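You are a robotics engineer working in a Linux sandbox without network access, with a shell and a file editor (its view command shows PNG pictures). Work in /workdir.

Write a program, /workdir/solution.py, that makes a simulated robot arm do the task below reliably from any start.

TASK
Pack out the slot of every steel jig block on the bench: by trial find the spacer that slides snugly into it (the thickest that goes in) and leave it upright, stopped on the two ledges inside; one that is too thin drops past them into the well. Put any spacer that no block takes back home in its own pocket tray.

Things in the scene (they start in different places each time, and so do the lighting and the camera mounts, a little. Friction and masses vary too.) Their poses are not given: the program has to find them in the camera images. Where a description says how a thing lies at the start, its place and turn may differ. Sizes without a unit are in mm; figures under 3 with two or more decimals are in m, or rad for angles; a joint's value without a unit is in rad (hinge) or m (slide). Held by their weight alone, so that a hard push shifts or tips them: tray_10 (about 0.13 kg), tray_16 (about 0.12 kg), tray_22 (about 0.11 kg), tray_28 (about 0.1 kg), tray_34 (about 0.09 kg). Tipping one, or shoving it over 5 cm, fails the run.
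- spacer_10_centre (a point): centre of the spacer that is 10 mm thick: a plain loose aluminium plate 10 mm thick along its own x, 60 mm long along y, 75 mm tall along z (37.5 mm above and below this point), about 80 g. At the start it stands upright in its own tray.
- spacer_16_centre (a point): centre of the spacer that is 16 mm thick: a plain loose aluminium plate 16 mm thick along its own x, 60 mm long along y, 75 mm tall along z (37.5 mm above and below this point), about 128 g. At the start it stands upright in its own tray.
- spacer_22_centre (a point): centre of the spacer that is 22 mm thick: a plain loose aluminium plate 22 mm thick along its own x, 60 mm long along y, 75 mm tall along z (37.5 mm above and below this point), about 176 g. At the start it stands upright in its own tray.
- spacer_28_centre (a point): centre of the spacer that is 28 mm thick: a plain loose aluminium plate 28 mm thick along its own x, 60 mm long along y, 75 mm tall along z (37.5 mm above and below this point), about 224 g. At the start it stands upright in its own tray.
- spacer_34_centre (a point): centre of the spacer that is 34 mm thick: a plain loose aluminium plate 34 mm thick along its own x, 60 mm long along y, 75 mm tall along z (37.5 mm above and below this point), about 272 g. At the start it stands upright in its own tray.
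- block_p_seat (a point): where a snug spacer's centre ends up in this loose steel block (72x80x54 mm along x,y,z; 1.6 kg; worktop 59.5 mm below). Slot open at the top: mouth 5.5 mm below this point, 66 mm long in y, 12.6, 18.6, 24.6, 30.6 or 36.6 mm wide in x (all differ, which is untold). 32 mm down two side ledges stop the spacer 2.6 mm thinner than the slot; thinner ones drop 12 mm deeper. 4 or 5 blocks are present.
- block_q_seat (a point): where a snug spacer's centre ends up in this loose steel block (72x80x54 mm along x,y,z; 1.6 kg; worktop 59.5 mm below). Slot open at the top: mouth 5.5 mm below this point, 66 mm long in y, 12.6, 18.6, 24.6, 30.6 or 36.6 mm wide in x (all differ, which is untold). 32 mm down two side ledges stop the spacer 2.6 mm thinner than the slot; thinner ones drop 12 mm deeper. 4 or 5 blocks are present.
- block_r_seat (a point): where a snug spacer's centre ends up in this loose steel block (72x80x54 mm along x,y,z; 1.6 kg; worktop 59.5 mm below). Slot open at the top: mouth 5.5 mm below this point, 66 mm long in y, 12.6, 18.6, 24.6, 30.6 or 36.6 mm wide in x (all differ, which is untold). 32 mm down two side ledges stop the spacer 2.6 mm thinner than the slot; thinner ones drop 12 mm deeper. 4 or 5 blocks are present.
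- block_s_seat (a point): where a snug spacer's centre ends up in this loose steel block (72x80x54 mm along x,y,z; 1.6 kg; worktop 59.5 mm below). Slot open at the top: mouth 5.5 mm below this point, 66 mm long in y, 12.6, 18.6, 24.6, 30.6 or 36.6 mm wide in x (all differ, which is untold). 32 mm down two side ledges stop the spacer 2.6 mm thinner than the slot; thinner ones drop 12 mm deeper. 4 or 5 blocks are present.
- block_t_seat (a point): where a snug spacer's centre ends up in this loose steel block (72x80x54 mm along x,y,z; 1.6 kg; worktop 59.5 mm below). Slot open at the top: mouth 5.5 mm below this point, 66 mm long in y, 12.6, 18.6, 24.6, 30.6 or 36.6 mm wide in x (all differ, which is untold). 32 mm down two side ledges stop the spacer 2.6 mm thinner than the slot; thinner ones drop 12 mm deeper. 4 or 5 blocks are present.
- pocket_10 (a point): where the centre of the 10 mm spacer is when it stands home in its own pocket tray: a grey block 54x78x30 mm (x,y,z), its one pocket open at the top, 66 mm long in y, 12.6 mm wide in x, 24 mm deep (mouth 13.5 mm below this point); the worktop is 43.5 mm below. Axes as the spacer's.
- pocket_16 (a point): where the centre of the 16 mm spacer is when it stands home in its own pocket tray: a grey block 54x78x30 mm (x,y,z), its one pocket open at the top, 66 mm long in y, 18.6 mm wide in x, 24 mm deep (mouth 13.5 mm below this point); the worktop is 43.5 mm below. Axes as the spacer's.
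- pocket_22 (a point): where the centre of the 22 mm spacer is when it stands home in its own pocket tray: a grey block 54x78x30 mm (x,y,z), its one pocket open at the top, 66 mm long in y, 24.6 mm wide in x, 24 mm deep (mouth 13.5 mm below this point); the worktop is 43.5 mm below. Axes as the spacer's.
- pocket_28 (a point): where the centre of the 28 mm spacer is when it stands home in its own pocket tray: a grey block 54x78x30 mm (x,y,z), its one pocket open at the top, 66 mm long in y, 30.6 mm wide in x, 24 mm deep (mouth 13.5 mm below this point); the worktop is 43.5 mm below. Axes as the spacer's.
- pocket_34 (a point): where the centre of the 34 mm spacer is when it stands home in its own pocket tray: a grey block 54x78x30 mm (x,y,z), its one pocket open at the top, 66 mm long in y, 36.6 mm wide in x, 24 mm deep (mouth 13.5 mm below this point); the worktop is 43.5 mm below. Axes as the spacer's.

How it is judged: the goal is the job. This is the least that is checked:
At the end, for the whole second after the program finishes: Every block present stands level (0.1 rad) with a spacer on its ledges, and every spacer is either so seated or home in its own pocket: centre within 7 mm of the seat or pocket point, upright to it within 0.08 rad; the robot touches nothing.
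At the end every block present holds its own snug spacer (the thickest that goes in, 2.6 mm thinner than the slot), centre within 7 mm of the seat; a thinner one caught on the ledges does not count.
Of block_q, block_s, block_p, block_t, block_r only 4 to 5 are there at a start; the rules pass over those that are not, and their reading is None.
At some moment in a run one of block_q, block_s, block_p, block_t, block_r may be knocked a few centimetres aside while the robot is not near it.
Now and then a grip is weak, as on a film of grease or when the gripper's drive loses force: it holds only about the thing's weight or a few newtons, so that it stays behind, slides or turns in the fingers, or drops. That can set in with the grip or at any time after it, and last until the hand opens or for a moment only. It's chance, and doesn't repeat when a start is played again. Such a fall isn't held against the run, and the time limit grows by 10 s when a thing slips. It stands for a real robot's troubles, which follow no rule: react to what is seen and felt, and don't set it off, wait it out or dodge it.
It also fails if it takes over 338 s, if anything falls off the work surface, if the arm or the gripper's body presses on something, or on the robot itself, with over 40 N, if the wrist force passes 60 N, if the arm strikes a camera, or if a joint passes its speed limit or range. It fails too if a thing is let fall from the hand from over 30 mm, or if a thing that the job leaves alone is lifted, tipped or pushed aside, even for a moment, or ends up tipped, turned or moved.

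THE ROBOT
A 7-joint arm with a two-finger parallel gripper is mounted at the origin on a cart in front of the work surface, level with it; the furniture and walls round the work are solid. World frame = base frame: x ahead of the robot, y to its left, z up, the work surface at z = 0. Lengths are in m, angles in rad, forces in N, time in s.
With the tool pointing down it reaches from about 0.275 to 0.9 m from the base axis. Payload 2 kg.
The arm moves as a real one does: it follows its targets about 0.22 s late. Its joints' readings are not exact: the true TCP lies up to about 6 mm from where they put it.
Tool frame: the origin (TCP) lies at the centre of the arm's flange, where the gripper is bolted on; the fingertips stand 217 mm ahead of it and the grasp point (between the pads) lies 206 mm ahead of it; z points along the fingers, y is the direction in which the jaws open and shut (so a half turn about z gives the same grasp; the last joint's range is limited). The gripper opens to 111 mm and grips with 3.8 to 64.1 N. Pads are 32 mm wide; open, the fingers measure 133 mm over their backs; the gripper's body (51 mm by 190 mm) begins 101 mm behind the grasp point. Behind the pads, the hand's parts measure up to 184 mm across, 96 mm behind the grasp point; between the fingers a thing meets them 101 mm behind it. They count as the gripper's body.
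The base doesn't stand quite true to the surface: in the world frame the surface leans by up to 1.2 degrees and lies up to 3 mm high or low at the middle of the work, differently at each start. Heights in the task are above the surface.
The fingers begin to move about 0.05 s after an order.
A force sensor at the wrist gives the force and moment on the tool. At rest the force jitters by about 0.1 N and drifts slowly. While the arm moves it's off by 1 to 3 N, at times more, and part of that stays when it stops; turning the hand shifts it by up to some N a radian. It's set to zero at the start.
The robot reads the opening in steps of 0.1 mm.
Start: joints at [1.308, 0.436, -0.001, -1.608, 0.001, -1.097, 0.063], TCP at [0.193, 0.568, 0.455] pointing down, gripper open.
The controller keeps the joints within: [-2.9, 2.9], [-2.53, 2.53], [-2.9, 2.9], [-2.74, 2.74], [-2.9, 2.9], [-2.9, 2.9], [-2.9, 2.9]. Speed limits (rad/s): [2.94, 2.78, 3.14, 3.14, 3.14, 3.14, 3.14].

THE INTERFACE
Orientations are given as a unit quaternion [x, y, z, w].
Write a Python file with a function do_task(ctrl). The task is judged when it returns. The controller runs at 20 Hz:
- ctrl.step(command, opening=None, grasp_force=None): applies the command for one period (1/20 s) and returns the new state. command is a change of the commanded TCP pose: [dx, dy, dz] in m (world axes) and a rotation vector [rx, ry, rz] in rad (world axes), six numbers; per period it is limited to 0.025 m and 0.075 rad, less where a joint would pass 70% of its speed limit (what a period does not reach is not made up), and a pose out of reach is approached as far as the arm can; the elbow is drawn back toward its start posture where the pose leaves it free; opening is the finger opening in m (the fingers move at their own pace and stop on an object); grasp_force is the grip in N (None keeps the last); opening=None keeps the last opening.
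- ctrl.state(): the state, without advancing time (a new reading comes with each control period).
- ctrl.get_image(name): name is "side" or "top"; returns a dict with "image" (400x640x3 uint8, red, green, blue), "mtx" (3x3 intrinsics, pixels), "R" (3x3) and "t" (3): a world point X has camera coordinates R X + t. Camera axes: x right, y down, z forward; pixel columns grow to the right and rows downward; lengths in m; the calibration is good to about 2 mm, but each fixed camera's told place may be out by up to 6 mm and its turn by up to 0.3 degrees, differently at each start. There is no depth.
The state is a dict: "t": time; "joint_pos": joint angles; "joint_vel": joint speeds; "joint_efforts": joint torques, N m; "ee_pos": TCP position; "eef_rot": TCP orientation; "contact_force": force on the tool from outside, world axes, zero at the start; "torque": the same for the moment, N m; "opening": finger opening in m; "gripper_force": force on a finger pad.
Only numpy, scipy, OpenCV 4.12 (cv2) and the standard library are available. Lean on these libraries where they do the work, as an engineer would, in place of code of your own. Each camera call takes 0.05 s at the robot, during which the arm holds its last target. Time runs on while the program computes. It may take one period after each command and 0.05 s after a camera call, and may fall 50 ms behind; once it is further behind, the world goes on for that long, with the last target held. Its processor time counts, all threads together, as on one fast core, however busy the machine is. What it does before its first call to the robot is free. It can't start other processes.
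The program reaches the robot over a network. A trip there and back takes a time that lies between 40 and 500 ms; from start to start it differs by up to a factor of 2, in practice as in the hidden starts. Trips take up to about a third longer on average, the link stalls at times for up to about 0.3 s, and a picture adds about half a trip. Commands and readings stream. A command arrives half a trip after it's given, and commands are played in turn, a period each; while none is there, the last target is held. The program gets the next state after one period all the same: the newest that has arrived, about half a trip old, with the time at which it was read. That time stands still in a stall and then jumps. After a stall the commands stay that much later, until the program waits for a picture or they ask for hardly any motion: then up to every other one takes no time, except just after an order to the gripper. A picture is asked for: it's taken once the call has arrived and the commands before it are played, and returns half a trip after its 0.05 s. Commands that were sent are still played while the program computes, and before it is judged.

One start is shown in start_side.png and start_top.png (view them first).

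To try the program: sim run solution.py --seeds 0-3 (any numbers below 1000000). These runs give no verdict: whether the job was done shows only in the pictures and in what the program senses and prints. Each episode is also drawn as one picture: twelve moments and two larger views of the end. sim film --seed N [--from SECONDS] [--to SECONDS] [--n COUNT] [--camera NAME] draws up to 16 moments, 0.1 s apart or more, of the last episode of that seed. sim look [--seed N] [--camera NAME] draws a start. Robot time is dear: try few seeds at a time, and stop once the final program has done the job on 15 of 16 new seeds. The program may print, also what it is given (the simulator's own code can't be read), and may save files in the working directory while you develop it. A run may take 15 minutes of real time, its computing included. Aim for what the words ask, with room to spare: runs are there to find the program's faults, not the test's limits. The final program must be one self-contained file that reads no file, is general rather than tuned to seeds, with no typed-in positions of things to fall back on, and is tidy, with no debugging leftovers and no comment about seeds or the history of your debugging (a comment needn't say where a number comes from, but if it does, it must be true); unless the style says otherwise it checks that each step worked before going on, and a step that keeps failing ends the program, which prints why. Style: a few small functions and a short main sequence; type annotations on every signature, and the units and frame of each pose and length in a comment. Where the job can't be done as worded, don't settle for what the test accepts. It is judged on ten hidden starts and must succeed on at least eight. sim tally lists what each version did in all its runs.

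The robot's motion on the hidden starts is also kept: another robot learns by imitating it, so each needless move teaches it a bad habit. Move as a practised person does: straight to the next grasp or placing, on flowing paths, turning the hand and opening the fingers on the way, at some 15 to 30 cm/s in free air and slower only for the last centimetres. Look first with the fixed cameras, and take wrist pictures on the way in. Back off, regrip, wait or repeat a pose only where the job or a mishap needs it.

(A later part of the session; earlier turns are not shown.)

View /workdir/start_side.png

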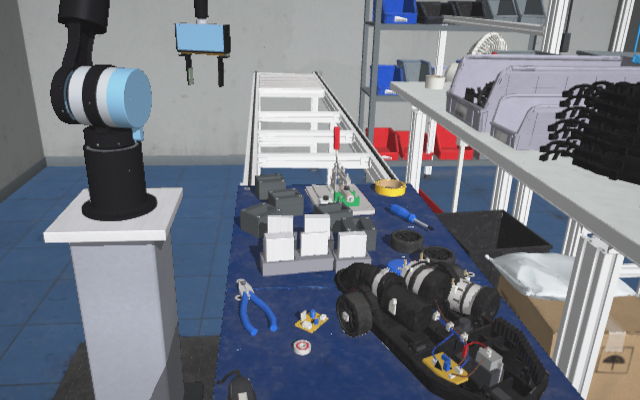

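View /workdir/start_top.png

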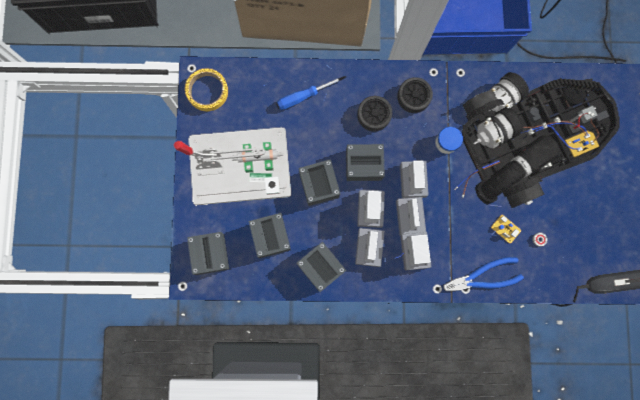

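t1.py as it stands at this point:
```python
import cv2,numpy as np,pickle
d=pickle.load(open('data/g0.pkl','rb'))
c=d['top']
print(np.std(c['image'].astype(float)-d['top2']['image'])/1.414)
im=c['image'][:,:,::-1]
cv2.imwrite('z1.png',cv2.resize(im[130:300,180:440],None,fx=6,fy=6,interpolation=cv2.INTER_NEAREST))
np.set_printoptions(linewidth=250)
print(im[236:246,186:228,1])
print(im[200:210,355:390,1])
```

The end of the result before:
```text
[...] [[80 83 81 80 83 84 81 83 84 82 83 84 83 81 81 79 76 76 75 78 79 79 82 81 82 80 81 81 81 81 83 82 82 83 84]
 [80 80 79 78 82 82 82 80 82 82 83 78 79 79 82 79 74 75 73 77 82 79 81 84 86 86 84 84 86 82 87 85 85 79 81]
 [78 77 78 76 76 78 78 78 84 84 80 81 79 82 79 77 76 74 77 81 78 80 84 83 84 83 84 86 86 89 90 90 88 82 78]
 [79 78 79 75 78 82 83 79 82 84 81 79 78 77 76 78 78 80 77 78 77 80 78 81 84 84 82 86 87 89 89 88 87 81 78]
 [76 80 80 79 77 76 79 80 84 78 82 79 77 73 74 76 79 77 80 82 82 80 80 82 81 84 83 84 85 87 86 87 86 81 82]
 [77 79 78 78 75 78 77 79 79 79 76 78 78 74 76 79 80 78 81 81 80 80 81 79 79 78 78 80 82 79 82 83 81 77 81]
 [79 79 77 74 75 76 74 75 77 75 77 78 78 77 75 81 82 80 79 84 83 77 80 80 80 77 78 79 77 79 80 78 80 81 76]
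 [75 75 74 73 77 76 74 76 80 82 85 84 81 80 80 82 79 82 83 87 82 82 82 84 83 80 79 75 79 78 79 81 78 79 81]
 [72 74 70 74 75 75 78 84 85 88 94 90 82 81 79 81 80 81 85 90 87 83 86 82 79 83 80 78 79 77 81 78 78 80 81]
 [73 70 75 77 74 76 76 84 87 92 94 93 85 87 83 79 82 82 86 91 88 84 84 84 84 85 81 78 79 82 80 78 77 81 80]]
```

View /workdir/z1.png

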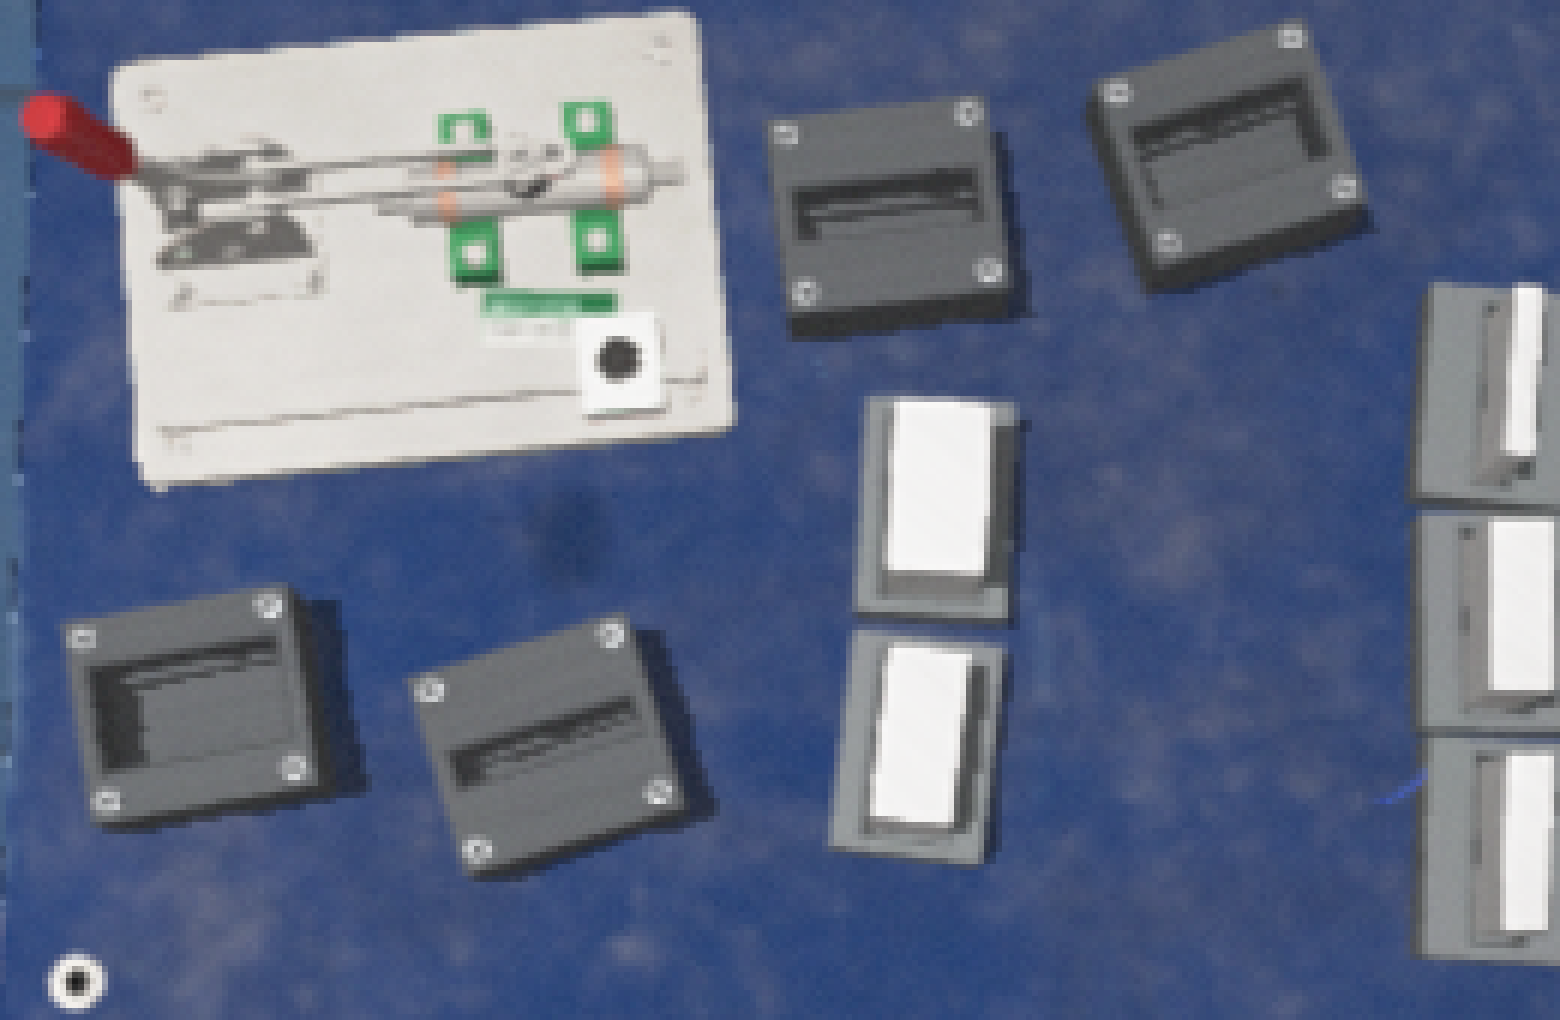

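```bash
cd /workdir; mkdir -p looks; for s in $(seq 9 40); do sim look --seed $s --camera top >/dev/null; done; mv pics/look_* looks/
cat > per.py <<'E'
import cv2, numpy as np, itertools
from scipy import ndimage
def project(v,p):
    q=(np.asarray(p)@v['R'].T+v['t'])@v['mtx'].T
    return q[...,:2]/q[...,2:]
def backproject(v,px,z):
    px=np.asarray(px,float)
    ray=np.concatenate([px,np.ones_like(px[...,:1])],-1)@np.linalg.inv(v['mtx']).T@v['R']
    eye=-v['R'].T@v['t']
    return eye+ray*((z-eye[2])/ray[...,2:])
def rot(a): return np.array([[np.cos(a),-np.sin(a),0],[np.sin(a),np.cos(a),0],[0,0,1]])
def sample(v,img,p):
    uv=project(v,p)
    return ndimage.map_coordinates(img,[uv[...,1],uv[...,0]],order=1,mode='nearest')
def patch(v,img,c,yaw,xs,ys):
    g=np.stack(np.broadcast_arrays(xs[:,None],ys[None,:],0.),-1)
    return sample(v,img,c+g@rot(yaw).T)
def screws(v):
    g=v['image'][...,1].astype(np.float32)
    top=cv2.morphologyEx(g,cv2.MORPH_TOPHAT,np.ones((7,7),np.uint8))
    r=cv2.GaussianBlur(g,(0,0),1.5)-cv2.GaussianBlur(g,(0,0),3.)
    pk=(r==cv2.dilate(r,np.ones((7,7))))&(r>6)
    return np.argwhere(pk)[:,::-1],r
if __name__=='__main__':
    import pickle
    v=pickle.load(open('data/g0.pkl','rb'))['top']
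    pk,r=screws(v)
    for u,w in pk:
        if 185<u<410 and 130<w<280: print(u,w,round(r[w,u]),np.round(backproject(v,[u,w],.054)*1000,1))
    g=v['image'][...,1].astype(np.float32)
    out=[]
    for c,yaw in [((206,246),8),((270,253),17),((326,163),6)]:
        p=backproject(v,c,.054)
        out.append(patch(v,g,p,np.radians(yaw),np.arange(-.05,.05,.00025),np.arange(-.05,.05,.00025)))
    cv2.imwrite('z1.png',np.hstack(out))
E
python3 per.py
```

```text
281 134 21 [697.6 -51.5  54. ]
293 134 32 [697.6 -77.6  54. ]
271 135 21 [695.4 -29.7  54. ]
260 136 22 [693.1  -5.8  54. ]
395 136 32 [ 693.2 -299.4   54. ]
250 137 22 [690.9  16.   54. ]
240 138 23 [688.6  37.7  54. ]
229 139 22 [686.4  61.6  54. ]
218 140 22 [684.1  85.5  54. ]
388 142 7 [ 679.8 -284.    54. ]
201 143 35 [677.4 122.4  54. ]
382 144 7 [ 675.3 -271.    54. ]
366 145 32 [ 673.1 -236.3   54. ]
378 145 7 [ 673.1 -262.3   54. ]
200 148 34 [666.2 124.2  54. ]
341 148 27 [ 666.4 -182.    54. ]
401 148 10 [ 666.4 -312.    54. ]
295 150 21 [661.9 -82.3  54. ]
271 151 10 [659.6 -30.3  54. ]
284 151 10 [659.6 -58.5  54. ]
217 152 13 [657.3  87.   54. ]
257 152 10 [6.574e+02 1.000e-01 5.400e+01]
264 152 9 [657.4 -15.1  54. ]
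310 152 26 [ 657.4 -114.8   54. ]
393 152 8 [ 657.5 -294.5   54. ]
250 153 11 [655.1  15.2  54. ]
230 154 13 [652.9  58.6  54. ]
367 155 8 [ 650.8 -238.2   54. ]
333 156 8 [ 648.6 -164.7   54. ]
343 156 9 [ 648.6 -186.3   54. ]
325 157 7 [ 646.3 -147.4   54. ]
222 158 10 [644.   75.7  54. ]
263 158 11 [644.1 -13.2  54. ]
374 158 7 [ 644.2 -253.3   54. ]
191 159 6 [641.7 142.9  54. ]
245 159 12 [641.8  25.8  54. ]
278 159 19 [641.9 -45.7  54. ]
284 159 12 [641.9 -58.7  54. ]
311 159 7 [ 641.9 -117.1   54. ]
235 160 11 [639.6  47.4  54. ]
258 160 10 [639.6  -2.4  54. ]
296 161 24 [637.4 -84.7  54. ]
344 161 9 [ 637.5 -188.4   54. ]
404 161 32 [ 637.6 -317.9   54. ]
201 162 43 [635.1 121.   54. ]
216 165 29 [628.5  88.3  54. ]
310 165 8 [ 628.6 -115.    54. ]
394 165 8 [ 628.7 -296.2   54. ]
231 166 18 [626.3  55.8  54. ]
240 166 7 [626.3  36.3  54. ]
285 167 14 [624.2 -61.   54. ]
344 167 7 [ 624.3 -188.4   54. ]
246 168 10 [621.9  23.2  54. ]
266 168 19 [621.9 -20.   54. ]
272 168 15 [621.9 -33.   54. ]
279 169 15 [619.7 -48.1  54. ]
382 169 8 [ 619.9 -270.2   54. ]
252 170 16 [617.5  10.2  54. ]
297 170 22 [617.6 -87.   54. ]
374 170 28 [ 617.7 -252.9   54. ]
259 172 17 [613.1  -5.   54. ]
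225 175 18 [606.5  68.2  54. ]
266 175 15 [606.5 -20.3  54. ]
345 175 37 [ 606.7 -190.4   54. ]
214 176 19 [604.2  91.9  54. ]
274 176 14 [604.3 -37.5  54. ]
284 177 10 [602.2 -59.1  54. ]
332 177 9 [ 602.2 -162.5   54. ]
313 178 31 [ 600.  -121.6   54. ]
325 178 8 [ 600.  -147.4   54. ]
258 180 12 [595.5  -3.2  54. ]
298 181 23 [593.4 -89.3  54. ]
285 184 23 [586.8 -61.4  54. ]
268 185 8 [584.6 -24.9  54. ]
278 185 27 [584.6 -46.4  54. ]
203 187 22 [580.1 114.9  54. ]
330 187 8 [ 580.4 -158.1   54. ]
319 189 7 [ 576.  -134.5   54. ]
285 195 25 [562.8 -61.7  54. ]
331 198 36 [ 556.4 -160.3   54. ]
299 199 36 [554.2 -91.8  54. ]
343 199 38 [ 554.3 -185.9   54. ]
285 201 21 [549.8 -61.9  54. ]
274 202 22 [547.6 -38.3  54. ]
256 203 22 [5.454e+02 2.000e-01 5.400e+01]
250 204 22 [543.2  13.   54. ]
242 205 23 [541.   30.1  54. ]
224 206 22 [538.8  68.6  54. ]
232 206 23 [538.8  51.4  54. ]
330 206 18 [ 539.1 -158.1   54. ]
218 207 22 [536.6  81.3  54. ]
205 208 35 [534.4 109.1  54. ]
343 213 27 [ 524.  -185.8   54. ]
330 222 31 [ 504.7 -158.1   54. ]
341 223 37 [ 502.6 -181.5   54. ]
324 229 19 [ 489.7 -145.4   54. ]
345 230 25 [ 487.6 -189.9   54. ]
225 231 41 [485.1  65.   54. ]
282 235 40 [476.7 -56.3  54. ]
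193 236 32 [474.3 132.7  54. ]
203 236 8 [474.3 111.5  54. ]
323 237 15 [ 472.6 -143.3   54. ]
330 239 31 [ 468.4 -158.1   54. ]
345 239 16 [ 468.5 -189.8   54. ]
262 240 6 [466. -14.  54.]
339 240 35 [ 466.3 -177.1   54. ]
228 242 11 [461.7  58.   54. ]
285 243 12 [459.8 -62.9  54. ]
251 245 34 [455.4   9.1  54. ]
274 246 6 [453.4 -39.6  54. ]
205 247 11 [451.  106.5  54. ]
297 247 9 [451.3 -88.3  54. ]
338 247 24 [ 451.5 -175.    54. ]
322 248 8 [ 449.3 -141.2   54. ]
193 249 13 [446.7 131.8  54. ]
258 251 7 [442.7  -6.   54. ]
328 251 17 [ 443.  -153.9   54. ]
253 253 8 [438.5   4.5  54. ]
288 253 11 [438.6 -69.4  54. ]
321 255 9 [ 434.5 -139.1   54. ]
337 256 24 [ 432.5 -172.8   54. ]
229 258 40 [427.8  55.   54. ]
253 258 8 [427.9   4.3  54. ]
263 258 6 [428.  -16.8  54. ]
219 260 8 [423.6  76.   54. ]
344 261 6 [ 422.  -187.5   54. ]
208 262 8 [419.3  99.1  54. ]
290 262 38 [419.7 -73.8  54. ]
197 263 35 [417.2 122.3  54. ]
327 263 28 [ 417.7 -151.8   54. ]
336 264 34 [ 415.7 -170.7   54. ]
276 267 9 [409.1 -44.5  54. ]
320 268 21 [ 407.2 -137.1   54. ]
270 269 9 [404.9 -31.9  54. ]
297 269 7 [405.  -88.7  54. ]
259 271 36 [400.7  -8.8  54. ]
341 271 26 [ 401.  -181.2   54. ]
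[ WARN:0@0.496] global loadsave.cpp:1063 imwrite_ Unsupported depth image for selected encoder is fallbacked to CV_8U.
```

```bash
cd /workdir; cat >> per.py <<'E'
SC=np.array([[.03,.034,0],[.03,-.034,0],[-.03,-.034,0],[-.03,.034,0]])
TH=np.array([10,16,22,28,34])/1000
from scipy.spatial import cKDTree
from scipy.optimize import minimize, linear_sum_assignment
def find_blocks(v,z=.054):
    g=v['image'][...,1].astype(np.float32)
    pk,r=screws(v)
    pk=pk[r[pk[:,1],pk[:,0]]>14]
    P=backproject(v,pk,z)
    P=P[(np.hypot(P[:,0],P[:,1])<.9)&(P[:,0]>.2)]
    tree=cKDTree(P); out=[]
    im=v['image'].astype(np.float32)
    for i,j in tree.query_pairs(.072):
        d=P[j]-P[i]
        if np.linalg.norm(d)<.064: continue
        yaw=np.arctan2(d[1],d[0])-np.pi/2
        for s in (1,-1):
            c=(P[i]+P[j])/2+s*.03*rot(yaw)[:,0]
            if tree.query(c+SC@rot(yaw).T)[0].max()>.0045: continue
            if any(np.linalg.norm(c-o[0])<.02 for o in out): continue
            f=np.stack([patch(v,im[...,k],c,yaw,np.array([-.03,-.025,.025,.03]),np.linspace(-.022,.022,9)) for k in range(3)],-1).reshape(-1,3)
            m=np.median(f,0); sc=sample(v,g,c+SC@rot(yaw).T)
            if np.ptp(m)>.3*m.max() or m[1]>170 or m[1]<45 or sc.min()<1.1*m[1]: continue
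            out.append((c,yaw,m,np.std(f[:,1]),sc.min()/m[1]))
    return out
def slot_scores(v,c,yaw):
    g=v['image'][...,1].astype(np.float32)
    xs=np.arange(-.026,.0261,.0005)
    p=patch(v,g,c,yaw,xs,np.linspace(-.028,.028,29))
    return xs,p
if __name__=='__main__':
    import glob
    rows=[]
    for s in range(1,41):
        v['image']=cv2.imread(f'looks/look_{s}.png')[...,::-1]
        B=find_blocks(v)
        print(s,len(B),[(np.round(b[2]).astype(int).tolist(),round(float(b[3])),round(float(b[4]),1)) for b in B])
        g=v['image'][...,1].astype(np.float32)
        row=np.zeros((90,90*5),np.uint8)
        for k,b in enumerate(B[:5]): row[:,k*90:k*90+90]=np.clip(1.5*patch(v,g,b[0],b[1],np.arange(-45,45)/1000,np.arange(-45,45)/1000),0,255)
        rows.append(row)
    cv2.imwrite('z1.png',np.hstack([np.vstack(rows[i:i+10]) for i in range(0,40,10)]))
E
python3 per.py | tail -40
```

View /workdir/z1.png

```text
339 240 35 [ 466.3 -177.1   54. ]
228 242 11 [461.7  58.   54. ]
285 243 12 [459.8 -62.9  54. ]
251 245 34 [455.4   9.1  54. ]
274 246 6 [453.4 -39.6  54. ]
205 247 11 [451.  106.5  54. ]
297 247 9 [451.3 -88.3  54. ]
338 247 24 [ 451.5 -175.    54. ]
322 248 8 [ 449.3 -141.2   54. ]
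193 249 13 [446.7 131.8  54. ]
258 251 7 [442.7  -6.   54. ]
328 251 17 [ 443.  -153.9   54. ]
253 253 8 [438.5   4.5  54. ]
288 253 11 [438.6 -69.4  54. ]
321 255 9 [ 434.5 -139.1   54. ]
337 256 24 [ 432.5 -172.8   54. ]
229 258 40 [427.8  55.   54. ]
253 258 8 [427.9   4.3  54. ]
263 258 6 [428.  -16.8  54. ]
219 260 8 [423.6  76.   54. ]
344 261 6 [ 422.  -187.5   54. ]
208 262 8 [419.3  99.1  54. ]
290 262 38 [419.7 -73.8  54. ]
197 263 35 [417.2 122.3  54. ]
327 263 28 [ 417.7 -151.8   54. ]
336 264 34 [ 415.7 -170.7   54. ]
276 267 9 [409.1 -44.5  54. ]
320 268 21 [ 407.2 -137.1   54. ]
270 269 9 [404.9 -31.9  54. ]
297 269 7 [405.  -88.7  54. ]
259 271 36 [400.7  -8.8  54. ]
341 271 26 [ 401.  -181.2   54. ]
1 5 [([118, 122, 125], 1, 1.2), ([117, 121, 124], 1, 1.2), ([116, 120, 122], 2, 1.1), ([114, 118, 121], 1, 1.1), ([116, 121, 124], 2, 1.2)]
2 5 [([106, 108, 115], 2, 1.3), ([109, 112, 118], 1, 1.4), ([103, 106, 112], 1, 1.4), ([114, 117, 124], 2, 1.4), ([99, 101, 107], 1, 1.3)]
3 5 [([101, 103, 108], 1, 1.4), ([110, 112, 118], 2, 1.6), ([105, 107, 112], 1, 1.4), ([107, 109, 115], 1, 1.4), ([101, 103, 108], 1, 1.4)]
4 4 [([132, 139, 140], 1, 1.3), ([135, 141, 142], 2, 1.2), ([133, 139, 140], 2, 1.3), ([136, 143, 144], 2, 1.2)]
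5 4 [([117, 117, 121], 2, 1.4), ([116, 116, 120], 2, 1.5), ([116, 116, 120], 1, 1.3), ([115, 115, 118], 1, 1.3)]
6 4 [([121, 120, 131], 2, 1.4), ([125, 125, 138], 1, 1.4), ([125, 124, 136], 2, 1.3), ([122, 122, 133], 2, 1.5)]
7 5 [([118, 121, 127], 2, 1.3), ([121, 123, 130], 1, 1.1), ([115, 117, 124], 2, 1.3), ([115, 118, 124], 2, 1.3), ([122, 125, 131], 2, 1.3)]
8 4 [([122, 123, 124], 2, 1.5), ([118, 119, 120], 2, 1.5), ([121, 123, 125], 3, 1.5), ([125, 126, 126], 2, 1.4)]
[ WARN:0@0.399] global loadsave.cpp:1063 imwrite_ Unsupported depth image for selected encoder is fallbacked to CV_8U.
[ WARN:0@0.846] global loadsave.cpp:275 findDecoder imread_('looks/look_9.png'): can't open/read file: check file path/integrity
Traceback (most recent call last):
  File "/workdir/per.py", line 70, in <module>
    v['image']=cv2.imread(f'looks/look_{s}.png')[...,::-1]
               ~~~~~~~~~~~~~~~~~~~~~~~~~~~~~~~~~^^^^^^^^^^
TypeError: 'NoneType' object is not subscriptable
```

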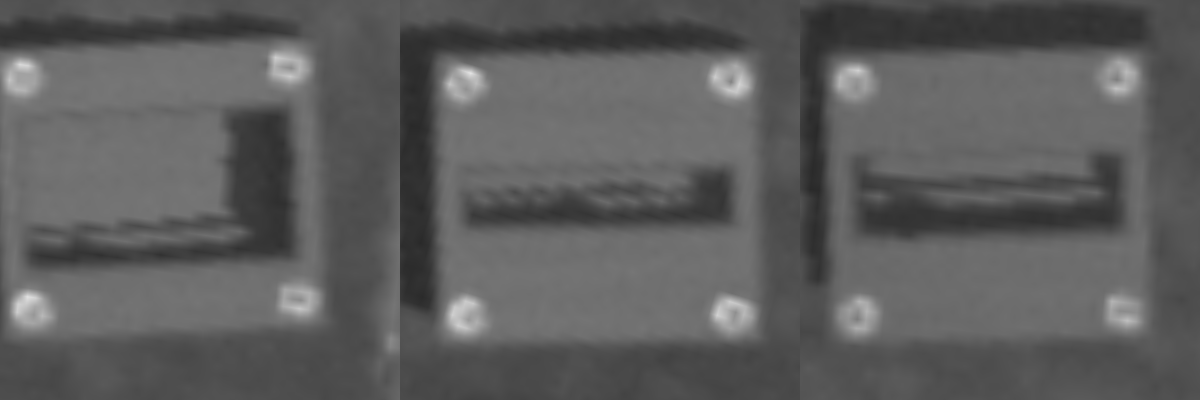

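```bash
cd /workdir; ls looks pics; sim look --seed 9 --camera top; sim tally
```

```text
looks:
look_1.png
look_10.png
look_11.png
look_12.png
look_13.png
look_14.png
look_15.png
look_16.png
look_17.png
look_18.png
look_19.png
look_2.png
look_20.png
look_21.png
look_22.png
look_23.png
look_24.png
look_25.png
look_26.png
look_27.png
look_28.png
look_29.png
look_3.png
look_30.png
look_31.png
look_32.png
look_33.png
look_34.png
look_35.png
look_36.png
look_37.png
look_38.png
look_39.png
look_4.png
look_40.png
look_41.png
look_5.png
look_6.png
look_7.png
look_8.png

pics:
picture: /workdir/pics/look_42.png
version 1, grab.py: 1 runs, on seeds 0; peak wrist force 0 N, highest fall 0 mm, largest shift of a thing to be left alone 0 mm
The program as it stands hasn't run.
```

```bash
cd /workdir; python3 - <<'E'
s=open('per.py').read()
a=s.index("if __name__"); b=s.index("SC=np.array"); c=s.rindex("def slot_scores")
s=s[:a]+s[b:c]
s+='''
def refine_block(v,c,yaw):
    g=v['image'][...,1].astype(np.float32)
    xs=np.arange(-.0055,.0056,.0005)
    disc=np.hypot(xs[:,None],xs[None,:])<=.0056
    for _ in range(4):
        face=np.median(patch(v,g,c,yaw,np.array([-.03,-.025,.025,.03]),np.linspace(-.022,.022,9)))
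        q=[]
        for s in SC:
            w=np.clip(patch(v,g,c+rot(yaw)@s,yaw,xs,xs)-1.08*face,0,.3*face)*disc+1e-6
            q.append([w.sum(1)@xs/w.sum(),w.sum(0)@xs/w.sum(),0])
        q=np.array(q)
        c=c+rot(yaw)@q.mean(0)
        dy=np.cross(SC,q)[:,2].sum()/(SC**2).sum()
        yaw+=dy
    return c,yaw,q
def slot_scores(v,c,yaw):
    g=v['image'][...,1].astype(np.float32)
    ys=np.linspace(-.028,.028,29)
    sc=[]
    for t in TH:
        h=(t+.0026)/2
        p=np.median(np.log(patch(v,g,c,yaw,np.array([-h-.0016,-h+.0014,h-.0014,h+.0016]),ys)),1)
        face=np.median(np.log(patch(v,g,c,yaw,np.array([-.024,.024]),ys)),1)
        sc.append(max(p[0]-p[1]-abs(p[0]-face[0]),p[3]-p[2]-abs(p[3]-face[1]))-.5*max(abs(p[0]-face[0]),abs(p[3]-face[1])))
    return np.array(sc)
def find_spacers(v,z=.081):
    g=v['image'].min(2)
    m=(g>THR).astype(np.uint8)
    out=[]
    for c in cv2.findContours(m,cv2.RETR_LIST,cv2.CHAIN_APPROX_NONE)[0]:
        if len(c)<40: continue
        P=backproject(v,c[:,0],z)
        (x,y),(a,b),ang=cv2.minAreaRect((P[:,:2]*1000).astype(np.float32))
        if a>b: a,b,ang=b,a,ang+90
        if 52<b<68 and a<42 and 200<x and np.hypot(x,y)<900: out.append((np.array([x/1e3,y/1e3,z]),np.radians(ang),a,b))
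    return out
THR=205
if __name__=='__main__':
    import glob,pickle
    v=pickle.load(open('data/g0.pkl','rb'))['top']
    rows=[]
    for f in sorted(glob.glob('looks/*'),key=lambda f:int(f[11:-4])):
        v['image']=cv2.imread(f)[...,::-1]
        B=[refine_block(v,*b[:2]) for b in find_blocks(v)]
        S=[slot_scores(v,*b[:2]) for b in B]
        sp=find_spacers(v)
        g=v['image'][...,1].astype(np.float32)
        print(f,len(B),[(int(s.argmax()),round(float(np.sort(s)[-1]),2),round(float(np.sort(s)[-2]),2)) for s in S],round(np.std([b[2][:,:2] for b in B])*1e3,2),'|',sorted((round(s[2]),round(s[3]),int(sample(v,g,s[0][None])[0])) for s in sp))
        row=np.zeros((90,90*5),np.uint8)
        for k,b in enumerate(B[:5]): row[:,k*90:k*90+90]=np.clip(1.5*patch(v,g,b[0],b[1],np.arange(-45,45)/1000,np.arange(-45,45)/1000),0,255)
        rows.append(row)
    cv2.imwrite('z1.png',np.hstack([np.vstack(rows[i:i+10]) for i in range(0,40,10)]))
'''
open('per.py','w').write(s)
E
python3 per.py
```

View /workdir/z1.png

```text
looks/look_1.png 5 [(0, 0.22, 0.1), (1, 0.34, 0.1), (2, 0.33, 0.03), (3, 0.31, 0.08), (4, 0.31, -0.23)] 0.62 | [(9, 58, 239), (15, 57, 235), (19, 59, 237), (27, 59, 238), (32, 59, 234)]
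looks/look_2.png 5 [(2, 0.16, 0.12), (1, 0.4, 0.12), (0, 0.16, 0.16), (3, 0.46, 0.08), (4, 0.33, -0.33)] 0.93 | [(8, 56, 230), (15, 57, 231), (20, 57, 231), (26, 57, 228), (32, 57, 230)]
looks/look_3.png 5 [(4, 0.11, -0.07), (1, 0.13, 0.02), (1, 0.23, 0.1), (4, 0.18, -0.01), (2, 0.3, 0.06)] 0.96 | [(9, 57, 233), (16, 58, 242), (21, 58, 239), (27, 58, 237), (33, 60, 241)]
looks/look_4.png 4 [(3, 0.39, 0.14), (1, 0.31, 0.17), (0, 0.4, 0.11), (4, 0.09, -0.01)] 0.66 | [(19, 59, 246), (21, 59, 246), (29, 60, 246), (34, 52, 246), (35, 60, 246)]
looks/look_5.png 4 [(1, 0.32, 0.13), (2, 0.4, 0.11), (3, 0.12, 0.12), (0, 0.42, 0.12)] 1.06 | [(9, 55, 242), (15, 58, 241), (19, 56, 241), (27, 60, 241), (32, 57, 241), (34, 60, 209)]
looks/look_6.png 4 [(1, 0.34, 0.11), (2, 0.31, 0.12), (3, 0.29, 0.12), (4, 0.27, -0.18)] 0.97 | [(8, 55, 238), (15, 58, 237), (21, 58, 237), (25, 57, 237), (33, 58, 237), (33, 59, 200)]
looks/look_7.png 5 [(2, 0.2, 0.17), (4, 0.19, -0.0), (2, 0.17, -0.01), (0, 0.35, 0.25), (3, 0.32, 0.17)] 0.42 | [(9, 59, 245), (15, 57, 244), (21, 60, 244), (27, 59, 243), (33, 54, 235), (34, 60, 244)]
looks/look_8.png 4 [(1, 0.39, 0.14), (0, 0.21, 0.11), (3, 0.31, 0.14), (4, 0.41, -0.08)] 0.87 | [(18, 53, 239), (27, 58, 243), (33, 57, 243)]
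looks/look_10.png 4 [(0, 0.38, 0.13), (4, 0.39, -0.19), (1, 0.42, 0.13), (3, 0.11, 0.09)] 0.93 | [(10, 56, 241), (15, 57, 240), (21, 58, 240), (23, 55, 225), (27, 58, 240), (33, 60, 204), (35, 59, 240)]
looks/look_11.png 5 [(0, 0.16, 0.12), (3, 0.15, 0.09), (2, 0.16, 0.09), (4, 0.14, -0.04), (1, 0.25, 0.05)] 1.17 | [(10, 58, 246), (16, 57, 244), (21, 57, 245), (28, 59, 245), (33, 57, 244)]
looks/look_12.png 4 [(3, 0.27, 0.12), (4, 0.1, -0.5), (3, 0.12, 0.09), (1, 0.27, 0.09)] 0.69 | [(0, 54, 222), (0, 54, 227), (10, 58, 236), (14, 57, 233), (21, 59, 235), (25, 58, 235), (34, 59, 236)]
looks/look_13.png 5 [(3, 0.41, 0.11), (2, 0.16, 0.14), (4, 0.44, -0.15), (0, 0.18, 0.13), (2, 0.12, 0.01)] 0.99 | [(9, 56, 242), (15, 57, 240), (21, 58, 241), (27, 58, 240), (32, 59, 205), (33, 58, 240)]
looks/look_14.png 5 [(1, 0.12, 0.12), (2, 0.13, 0.01), (4, 0.09, 0.03), (2, 0.21, 0.09), (4, 0.18, -0.02)] 0.64 | [(9, 57, 241), (15, 58, 244), (21, 58, 244), (28, 59, 244), (33, 59, 243)]
looks/look_15.png 5 [(1, 0.27, 0.12), (3, 0.15, 0.12), (2, 0.17, 0.14), (0, 0.26, 0.12), (4, 0.18, -0.04)] 0.57 | [(8, 59, 243), (15, 59, 241), (21, 59, 239), (27, 56, 241), (33, 59, 237)]
looks/look_16.png 4 [(1, 0.23, 0.18), (0, 0.29, 0.1), (3, 0.17, 0.02), (3, 0.35, 0.1)] 0.65 | [(33, 58, 238), (34, 60, 208)]
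looks/look_17.png 3 [(1, 0.1, 0.02), (3, 0.46, 0.08), (1, 0.44, 0.09)] 0.91 | [(9, 56, 241), (15, 58, 240), (19, 57, 240), (27, 56, 240), (31, 57, 240), (33, 60, 206)]
looks/look_18.png 5 [(4, 0.12, 0.11), (0, 0.24, 0.13), (4, 0.19, -0.26), (2, 0.23, 0.14), (1, 0.27, 0.11)] 0.45 | [(6, 58, 233), (14, 57, 206), (15, 59, 237), (20, 58, 239), (27, 59, 238), (27, 61, 206), (33, 59, 239)]
looks/look_19.png 1 [(0, 0.15, 0.12)] 1.14 | [(2, 53, 208), (6, 56, 239), (13, 56, 234), (20, 57, 233), (27, 55, 238), (31, 57, 238), (37, 59, 214)]
looks/look_20.png 4 [(3, 0.14, 0.12), (4, 0.21, -0.03), (1, 0.17, 0.13), (0, 0.16, 0.12)] 1.13 | [(9, 54, 243), (15, 57, 243), (21, 58, 241), (27, 58, 243), (33, 58, 243)]
looks/look_21.png 4 [(2, 0.27, 0.06), (4, 0.06, -0.06), (4, 0.16, 0.06), (2, 0.2, 0.04)] 0.79 | [(8, 57, 231), (15, 57, 237), (20, 58, 233), (26, 57, 229), (31, 57, 228)]
looks/look_22.png 5 [(0, 0.33, 0.07), (4, 0.38, -0.28), (2, 0.32, 0.06), (2, 0.13, 0.01), (3, 0.32, 0.07)] 1.13 | [(9, 57, 241), (12, 58, 242), (19, 64, 211), (21, 58, 242), (26, 57, 240), (31, 57, 240)]
looks/look_23.png 4 [(0, 0.41, 0.11), (1, 0.44, 0.09), (2, 0.13, 0.11), (3, 0.31, 0.08)] 1.06 | [(6, 56, 243), (15, 57, 242), (21, 58, 242), (27, 58, 242), (33, 56, 242)]
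looks/look_24.png 4 [(3, 0.2, 0.08), (1, 0.23, 0.1), (4, 0.25, -0.49), (2, 0.23, 0.13)] 0.9 | [(16, 65, 215), (17, 61, 239), (23, 58, 244), (25, 58, 244), (33, 61, 242), (36, 57, 243)]
looks/look_25.png 4 [(3, 0.4, 0.09), (4, 0.44, -0.26), (1, 0.23, 0.13), (2, 0.49, 0.15)] 0.68 | [(20, 59, 217), (27, 59, 239), (29, 57, 239), (32, 61, 199), (33, 54, 237), (33, 62, 239)]
looks/look_26.png 5 [(2, 0.26, 0.06), (0, 0.21, 0.06), (4, 0.29, -0.53), (1, 0.27, 0.09), (3, 0.28, 0.07)] 0.98 | [(8, 56, 235), (15, 57, 231), (20, 57, 233), (26, 57, 236), (31, 58, 234)]
looks/look_27.png 3 [(0, 0.3, 0.12), (4, 0.1, -0.01), (2, 0.27, 0.11)] 0.99 | [(0, 61, 223), (8, 57, 244), (16, 58, 244), (21, 58, 245), (27, 58, 244), (33, 58, 244), (35, 53, 234)]
looks/look_28.png 5 [(2, 0.18, 0.08), (0, 0.19, 0.14), (4, 0.27, -0.12), (3, 0.33, 0.08), (1, 0.25, 0.11)] 1.03 | [(9, 56, 239), (13, 67, 214), (14, 57, 234), (20, 57, 237), (26, 57, 237), (31, 56, 232), (38, 57, 213)]
looks/look_29.png 4 [(3, 0.38, 0.13), (1, 0.35, 0.17), (0, 0.33, 0.13), (4, 0.42, -0.28)] 0.57 | [(5, 68, 215), (13, 68, 214), (24, 59, 246), (25, 61, 246), (33, 54, 242), (35, 57, 246), (37, 61, 246)]
looks/look_30.png 5 [(2, 0.13, -0.01), (3, 0.29, 0.05), (0, 0.27, 0.09), (4, 0.28, -0.04), (2, 0.32, 0.06)] 0.88 | [(9, 57, 245), (16, 58, 243), (21, 58, 242), (27, 58, 243), (33, 58, 243)]
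looks/look_31.png 4 [(2, 0.15, 0.11), (0, 0.28, 0.12), (4, 0.34, 0.05), (2, 0.2, 0.09)] 0.87 | [(9, 57, 237), (14, 58, 238), (20, 58, 234), (24, 62, 207), (26, 57, 235), (31, 57, 236)]
looks/look_32.png 4 [(0, 0.21, 0.15), (4, 0.19, 0.17), (4, 0.37, -0.44), (1, 0.29, 0.18)] 0.99 | [(10, 56, 243), (13, 61, 211), (17, 58, 242), (22, 55, 242), (25, 60, 242), (32, 59, 242), (35, 66, 205)]
looks/look_33.png 4 [(3, 0.39, 0.09), (0, 0.41, 0.11), (2, 0.45, 0.08), (0, -0.01, -0.02)] 0.87 | [(9, 58, 239), (15, 57, 238), (21, 58, 239), (27, 58, 238), (33, 53, 235), (33, 60, 201), (34, 57, 239)]
looks/look_34.png 3 [(1, 0.23, 0.12), (2, 0.41, 0.08), (1, 0.19, 0.15)] 1.15 | [(9, 57, 242), (15, 58, 241), (21, 57, 241), (27, 58, 241), (33, 52, 235), (33, 58, 241), (34, 60, 213)]
looks/look_35.png 5 [(2, 0.11, 0.05), (2, 0.26, 0.1), (4, 0.27, -0.18), (0, 0.22, 0.1), (4, 0.15, 0.06)] 0.74 | [(9, 57, 239), (14, 56, 237), (21, 58, 237), (23, 54, 204), (27, 58, 238), (33, 57, 238), (34, 61, 200)]
looks/look_36.png 3 [(1, 0.27, 0.1), (3, 0.23, 0.12), (3, 0.14, 0.09)] 0.8 | [(0, 54, 223), (0, 57, 216), (8, 55, 219), (9, 58, 245), (14, 57, 244), (21, 58, 245), (27, 58, 243), (33, 59, 243)]
looks/look_37.png 5 [(0, 0.16, 0.1), (2, 0.19, 0.11), (1, 0.27, 0.09), (4, 0.34, -0.23), (3, 0.33, 0.07)] 0.96 | [(9, 58, 242), (15, 57, 240), (21, 58, 240), (27, 59, 240), (33, 53, 219), (33, 56, 241), (34, 60, 212)]
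looks/look_38.png 5 [(4, 0.14, 0.09), (0, 0.42, 0.11), (2, 0.43, 0.12), (4, 0.41, -0.04), (1, 0.28, 0.15)] 0.99 | [(9, 56, 243), (14, 55, 242), (21, 57, 242), (27, 58, 242), (33, 58, 242), (34, 60, 211)]
looks/look_39.png 5 [(2, 0.3, 0.11), (4, 0.29, 0.1), (0, 0.28, 0.19), (1, 0.33, 0.14), (3, 0.13, 0.12)] 0.68 | [(9, 59, 243), (15, 59, 241), (21, 57, 241), (27, 56, 240), (33, 59, 241), (34, 54, 236), (35, 62, 208)]
looks/look_40.png 5 [(2, 0.1, 0.1), (4, 0.26, -0.03), (2, 0.33, 0.15), (3, 0.32, 0.11), (0, 0.26, 0.25)] 0.84 | [(9, 57, 244), (16, 58, 243), (21, 58, 243), (27, 58, 243), (33, 53, 217), (33, 59, 243)]
looks/look_41.png 4 [(0, 0.24, 0.15), (1, 0.25, 0.14), (4, 0.23, -0.27), (2, 0.28, 0.13)] 0.73 | [(9, 58, 239), (14, 58, 238), (21, 55, 240), (26, 59, 238), (33, 59, 241), (35, 62, 209)]
```

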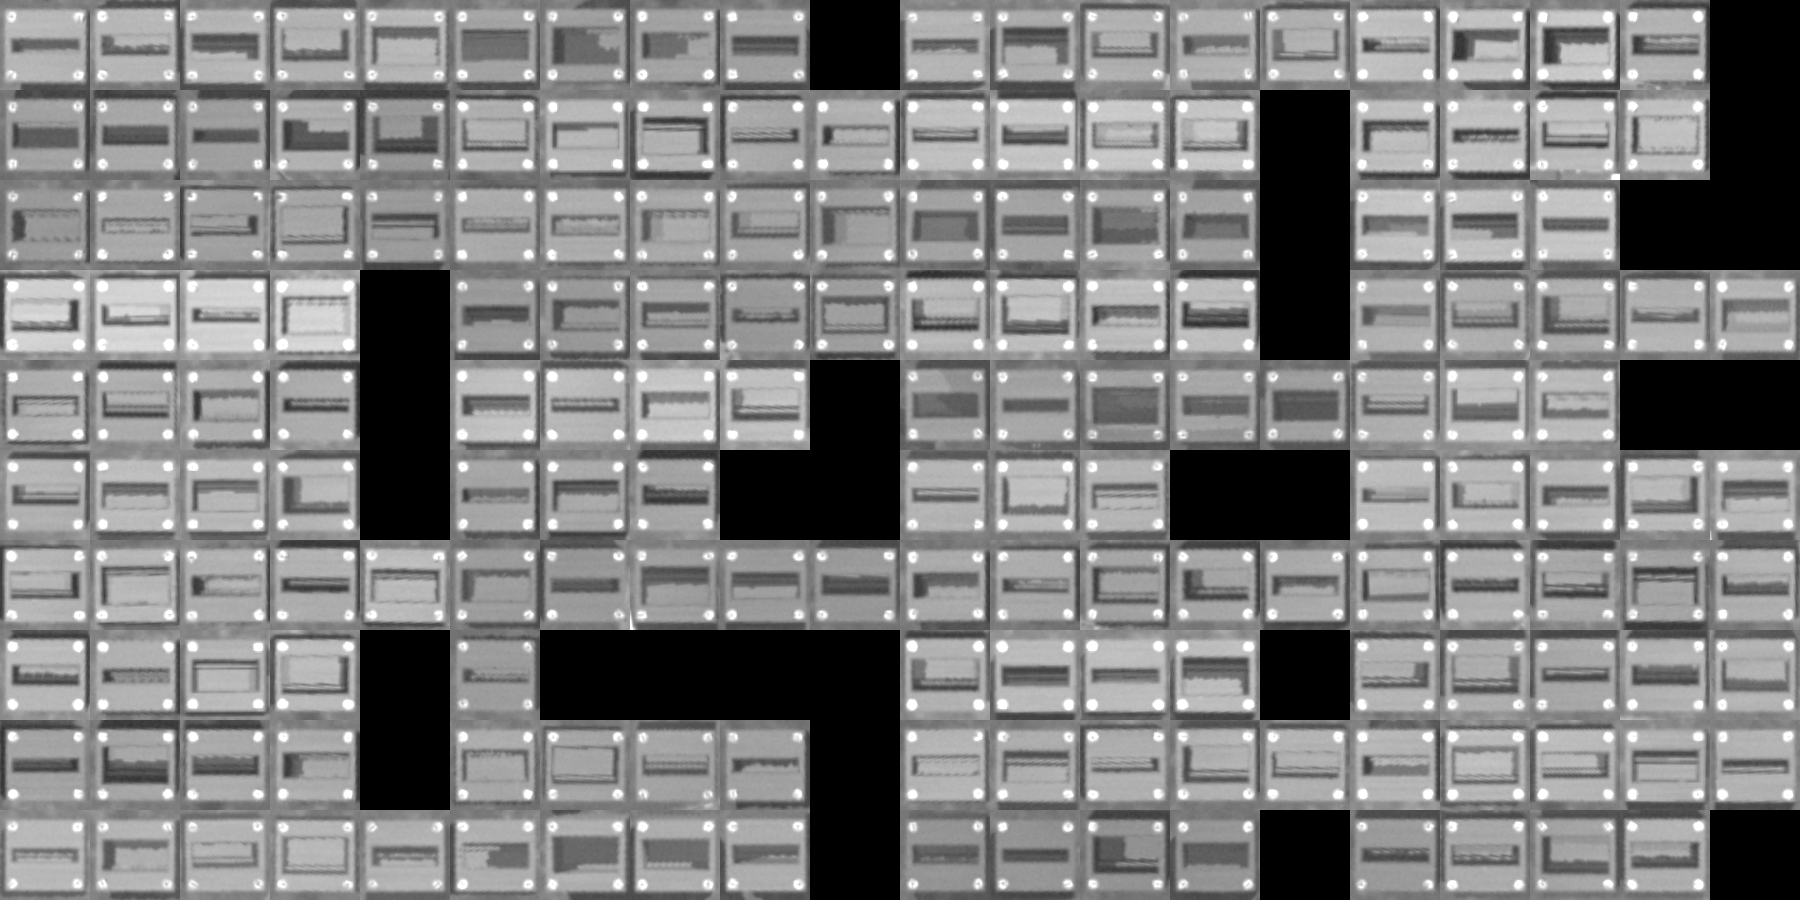

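```bash
cd /workdir; python3 - <<'E'
s=open('per.py').read()
s=s[:s.index("if __name__")]
s+='''
import pickle,time
from scipy.spatial.transform import Rotation as Ro
def down(a): return Ro.from_matrix(np.array([[-np.sin(a),np.cos(a),0],[np.cos(a),np.sin(a),0],[0,0,-1]]).T)
def near(a,b): return b+(a-b+np.pi/2)%np.pi-np.pi/2
class A:
    def __init__(s,c):
        s.c=c; s.s=c.state(); s.R=Ro.from_quat(s.s['eef_rot']); s.p=s.s['ee_pos']+s.R.apply([0,0,.206]); s.log=[]; s.pics=[]; s.tag=''
    def step(s,p,R,o=None,f=None):
        d=(p-R.apply([0,0,.206]))-(s.p-s.R.apply([0,0,.206]))
        s.s=s.c.step(np.r_[d,(R*s.R.inv()).as_rotvec()],o,f); s.p=p; s.R=R
        s.log.append(dict(s.s,cmd=p,cR=R.as_quat(),tag=s.tag,o=o))
    def move(s,p,R=None,v=.2,o=None,stop=None,lin=False):
        p=np.array(p,float); R=s.R if R is None else R; p0,R0=s.p,s.R; rv=(R*R0.inv()).as_rotvec()
        n=int(max(np.linalg.norm(p-p0)/v,np.linalg.norm(rv)/.7,.3)*20)
        for i in range(1,n+1):
            u=i/n
            if not lin: u=u*u*(3-2*u)
            s.step(p0+u*(p-p0),Ro.from_rotvec(u*rv)*R0,o)
            if stop and stop(): return True
    def wait(s,n,o=None,f=None):
        for i in range(n): s.step(s.p,s.R,o,f)
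    def pic(s):
        d={n:s.c.get_image(n) for n in('top','side')}; d['s']=s.c.state(); d['tag']=s.tag; s.pics.append(d); return d
def do_task(c):
    a=A(c)
    try:
        v=a.pic()['top']
        B=[refine_block(v,*b[:2]) for b in find_blocks(v)]
        S=[int(slot_scores(v,*b[:2]).argmax()) for b in B]
        sp=sorted(find_spacers(v),key=lambda s:s[2])
        print(B,S,sp)
        for k in (4,0):
            p,y=sp[k][:2]; y=near(y,-np.pi/2); b,by=B[S.index(k)][:2]; by=near(by,y)
            a.tag='go'; a.move([p[0],p[1],.16],down(y),o=TH[k]+.026); a.wait(15); a.pic()
            a.tag='down'; a.move([p[0],p[1],.062],v=.1); a.wait(15); a.pic()
            a.tag='close'
            for o in np.arange(TH[k]+.026,TH[k]-.004,-.001): a.wait(1,o,40)
            a.wait(20,0.); a.pic()
            a.tag='lift'; a.move([p[0],p[1],.18],v=.1); a.wait(15); a.pic()
            a.tag='carry'; a.move([b[0],b[1],.18],down(by)); 
            off=rot(by)[:,0]*.007
            a.move(np.r_[b[:2],.054+.056+.012]+off,v=.1); a.wait(15); a.pic()
            f0=a.s['contact_force']
            a.tag='touch'; a.move(a.p-[0,0,.025],v=.004,lin=True,stop=lambda:a.s['contact_force'][2]-f0[2]>5); a.wait(20); a.pic()
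            a.tag='slide'; a.move(a.p-2*off,v=.004,lin=True,stop=lambda:a.s['contact_force'][2]-f0[2]<1.5); a.wait(20)
            a.tag='insert'; a.move(a.p-[0,0,.04],v=.01,lin=True,stop=lambda:a.s['contact_force'][2]-f0[2]>5); a.wait(20); a.pic()
            a.tag='open'; a.wait(15,TH[k]+.026)
            a.tag='up'; a.move(a.p+[0,0,.08],v=.1); a.wait(10); a.pic()
    finally:
        pickle.dump((a.log,a.pics),open('data/e1.pkl','wb'))
'''
open('exp1.py','w').write(s)
E
time sim run exp1.py --seeds 0
```

```text
seed 0: stopped at 52.95 s: the force at the wrist passed 60 N (52.95 s)
  peaks (forces smoothed over 0.04 s; joint_speed as a share of its limit): {'wrist_N': 60.34, 'joint_speed': 0.44}
  printed:
    [(array([ 0.43835067, -0.03198635,  0.054     ]), np.float64(0.3054968567733693), array([[-0.00064768, -0.00046301,  0.        ],
           [-0.00066756,  0.00040518,  0.        ],
           [ 0.0008039 ,  0.00063477,  0.        ],
           [ 0.00062496, -0.00041105,  0.        ]])), (array([ 0.63247417, -0.15243587,  0.054     ]), np.float64(0.12040997651726582), array([[-0.00051686, -0.00081189,  0.        ],
           [-0.00059027,  0.00090797,  0.        ],
           [ 0.00053176,  0.00052888,  0.        ],
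           [ 0.00053512, -0.0005747 ,  0.        ]])), (array([ 0.65570627, -0.27628954,  0.054     ]), np.float64(0.31172116374035896), array([[-0.00082324, -0.00055928,  0.        ],
           [-0.0007653 ,  0.00071302,  0.        ],
           [ 0.00065876,  0.00064552,  0.        ],
           [ 0.00090699, -0.00076892,  0.        ]])), (array([0.45156333, 0.0939974 , 0.054     ]), np.float64(0.17802957921841056), array([[-0.0006458 , -0.00036005,  0.        ],
           [-0.00079234,  0.0005409 ,  0.        ],
           [ 0.00078732,  0.00044005,  0.        ],
           [ 0.0007973 , -0.0006539 ,  0.        ]]))] [0, 1, 3, 4] [(array([ 0.56624091, -0.3752851 ,  0.081     ]), np.float64(1.4789978298101378), 9.040103912353516, 57.992313385009766), (array([ 0.40224118, -0.37255905,  0.081     ]), np.float64(1.544405066182484), 14.408393859863281, 57.69839859008789), (array([ 0.48384454, -0.37272028,  0.081     ]), np.float64(1.5449179910084332), 18.713226318359375, 56.888729095458984), (array([ 0.43884723, -0.16389923,  0.081     ]), np.float64(1.4573047848347884), 27.192453384399414, 58.941314697265625), (array([ 0.52553009, -0.17040956,  0.081     ]), np.float64(1.5667537814182109), 33.39778518676758, 57.1768684387207)]
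seed 0 drawn, picture: /workdir/pics/film_2_0.png
1 run

real	1m16.553s
user	0m0.035s
sys	0m0.008s
```

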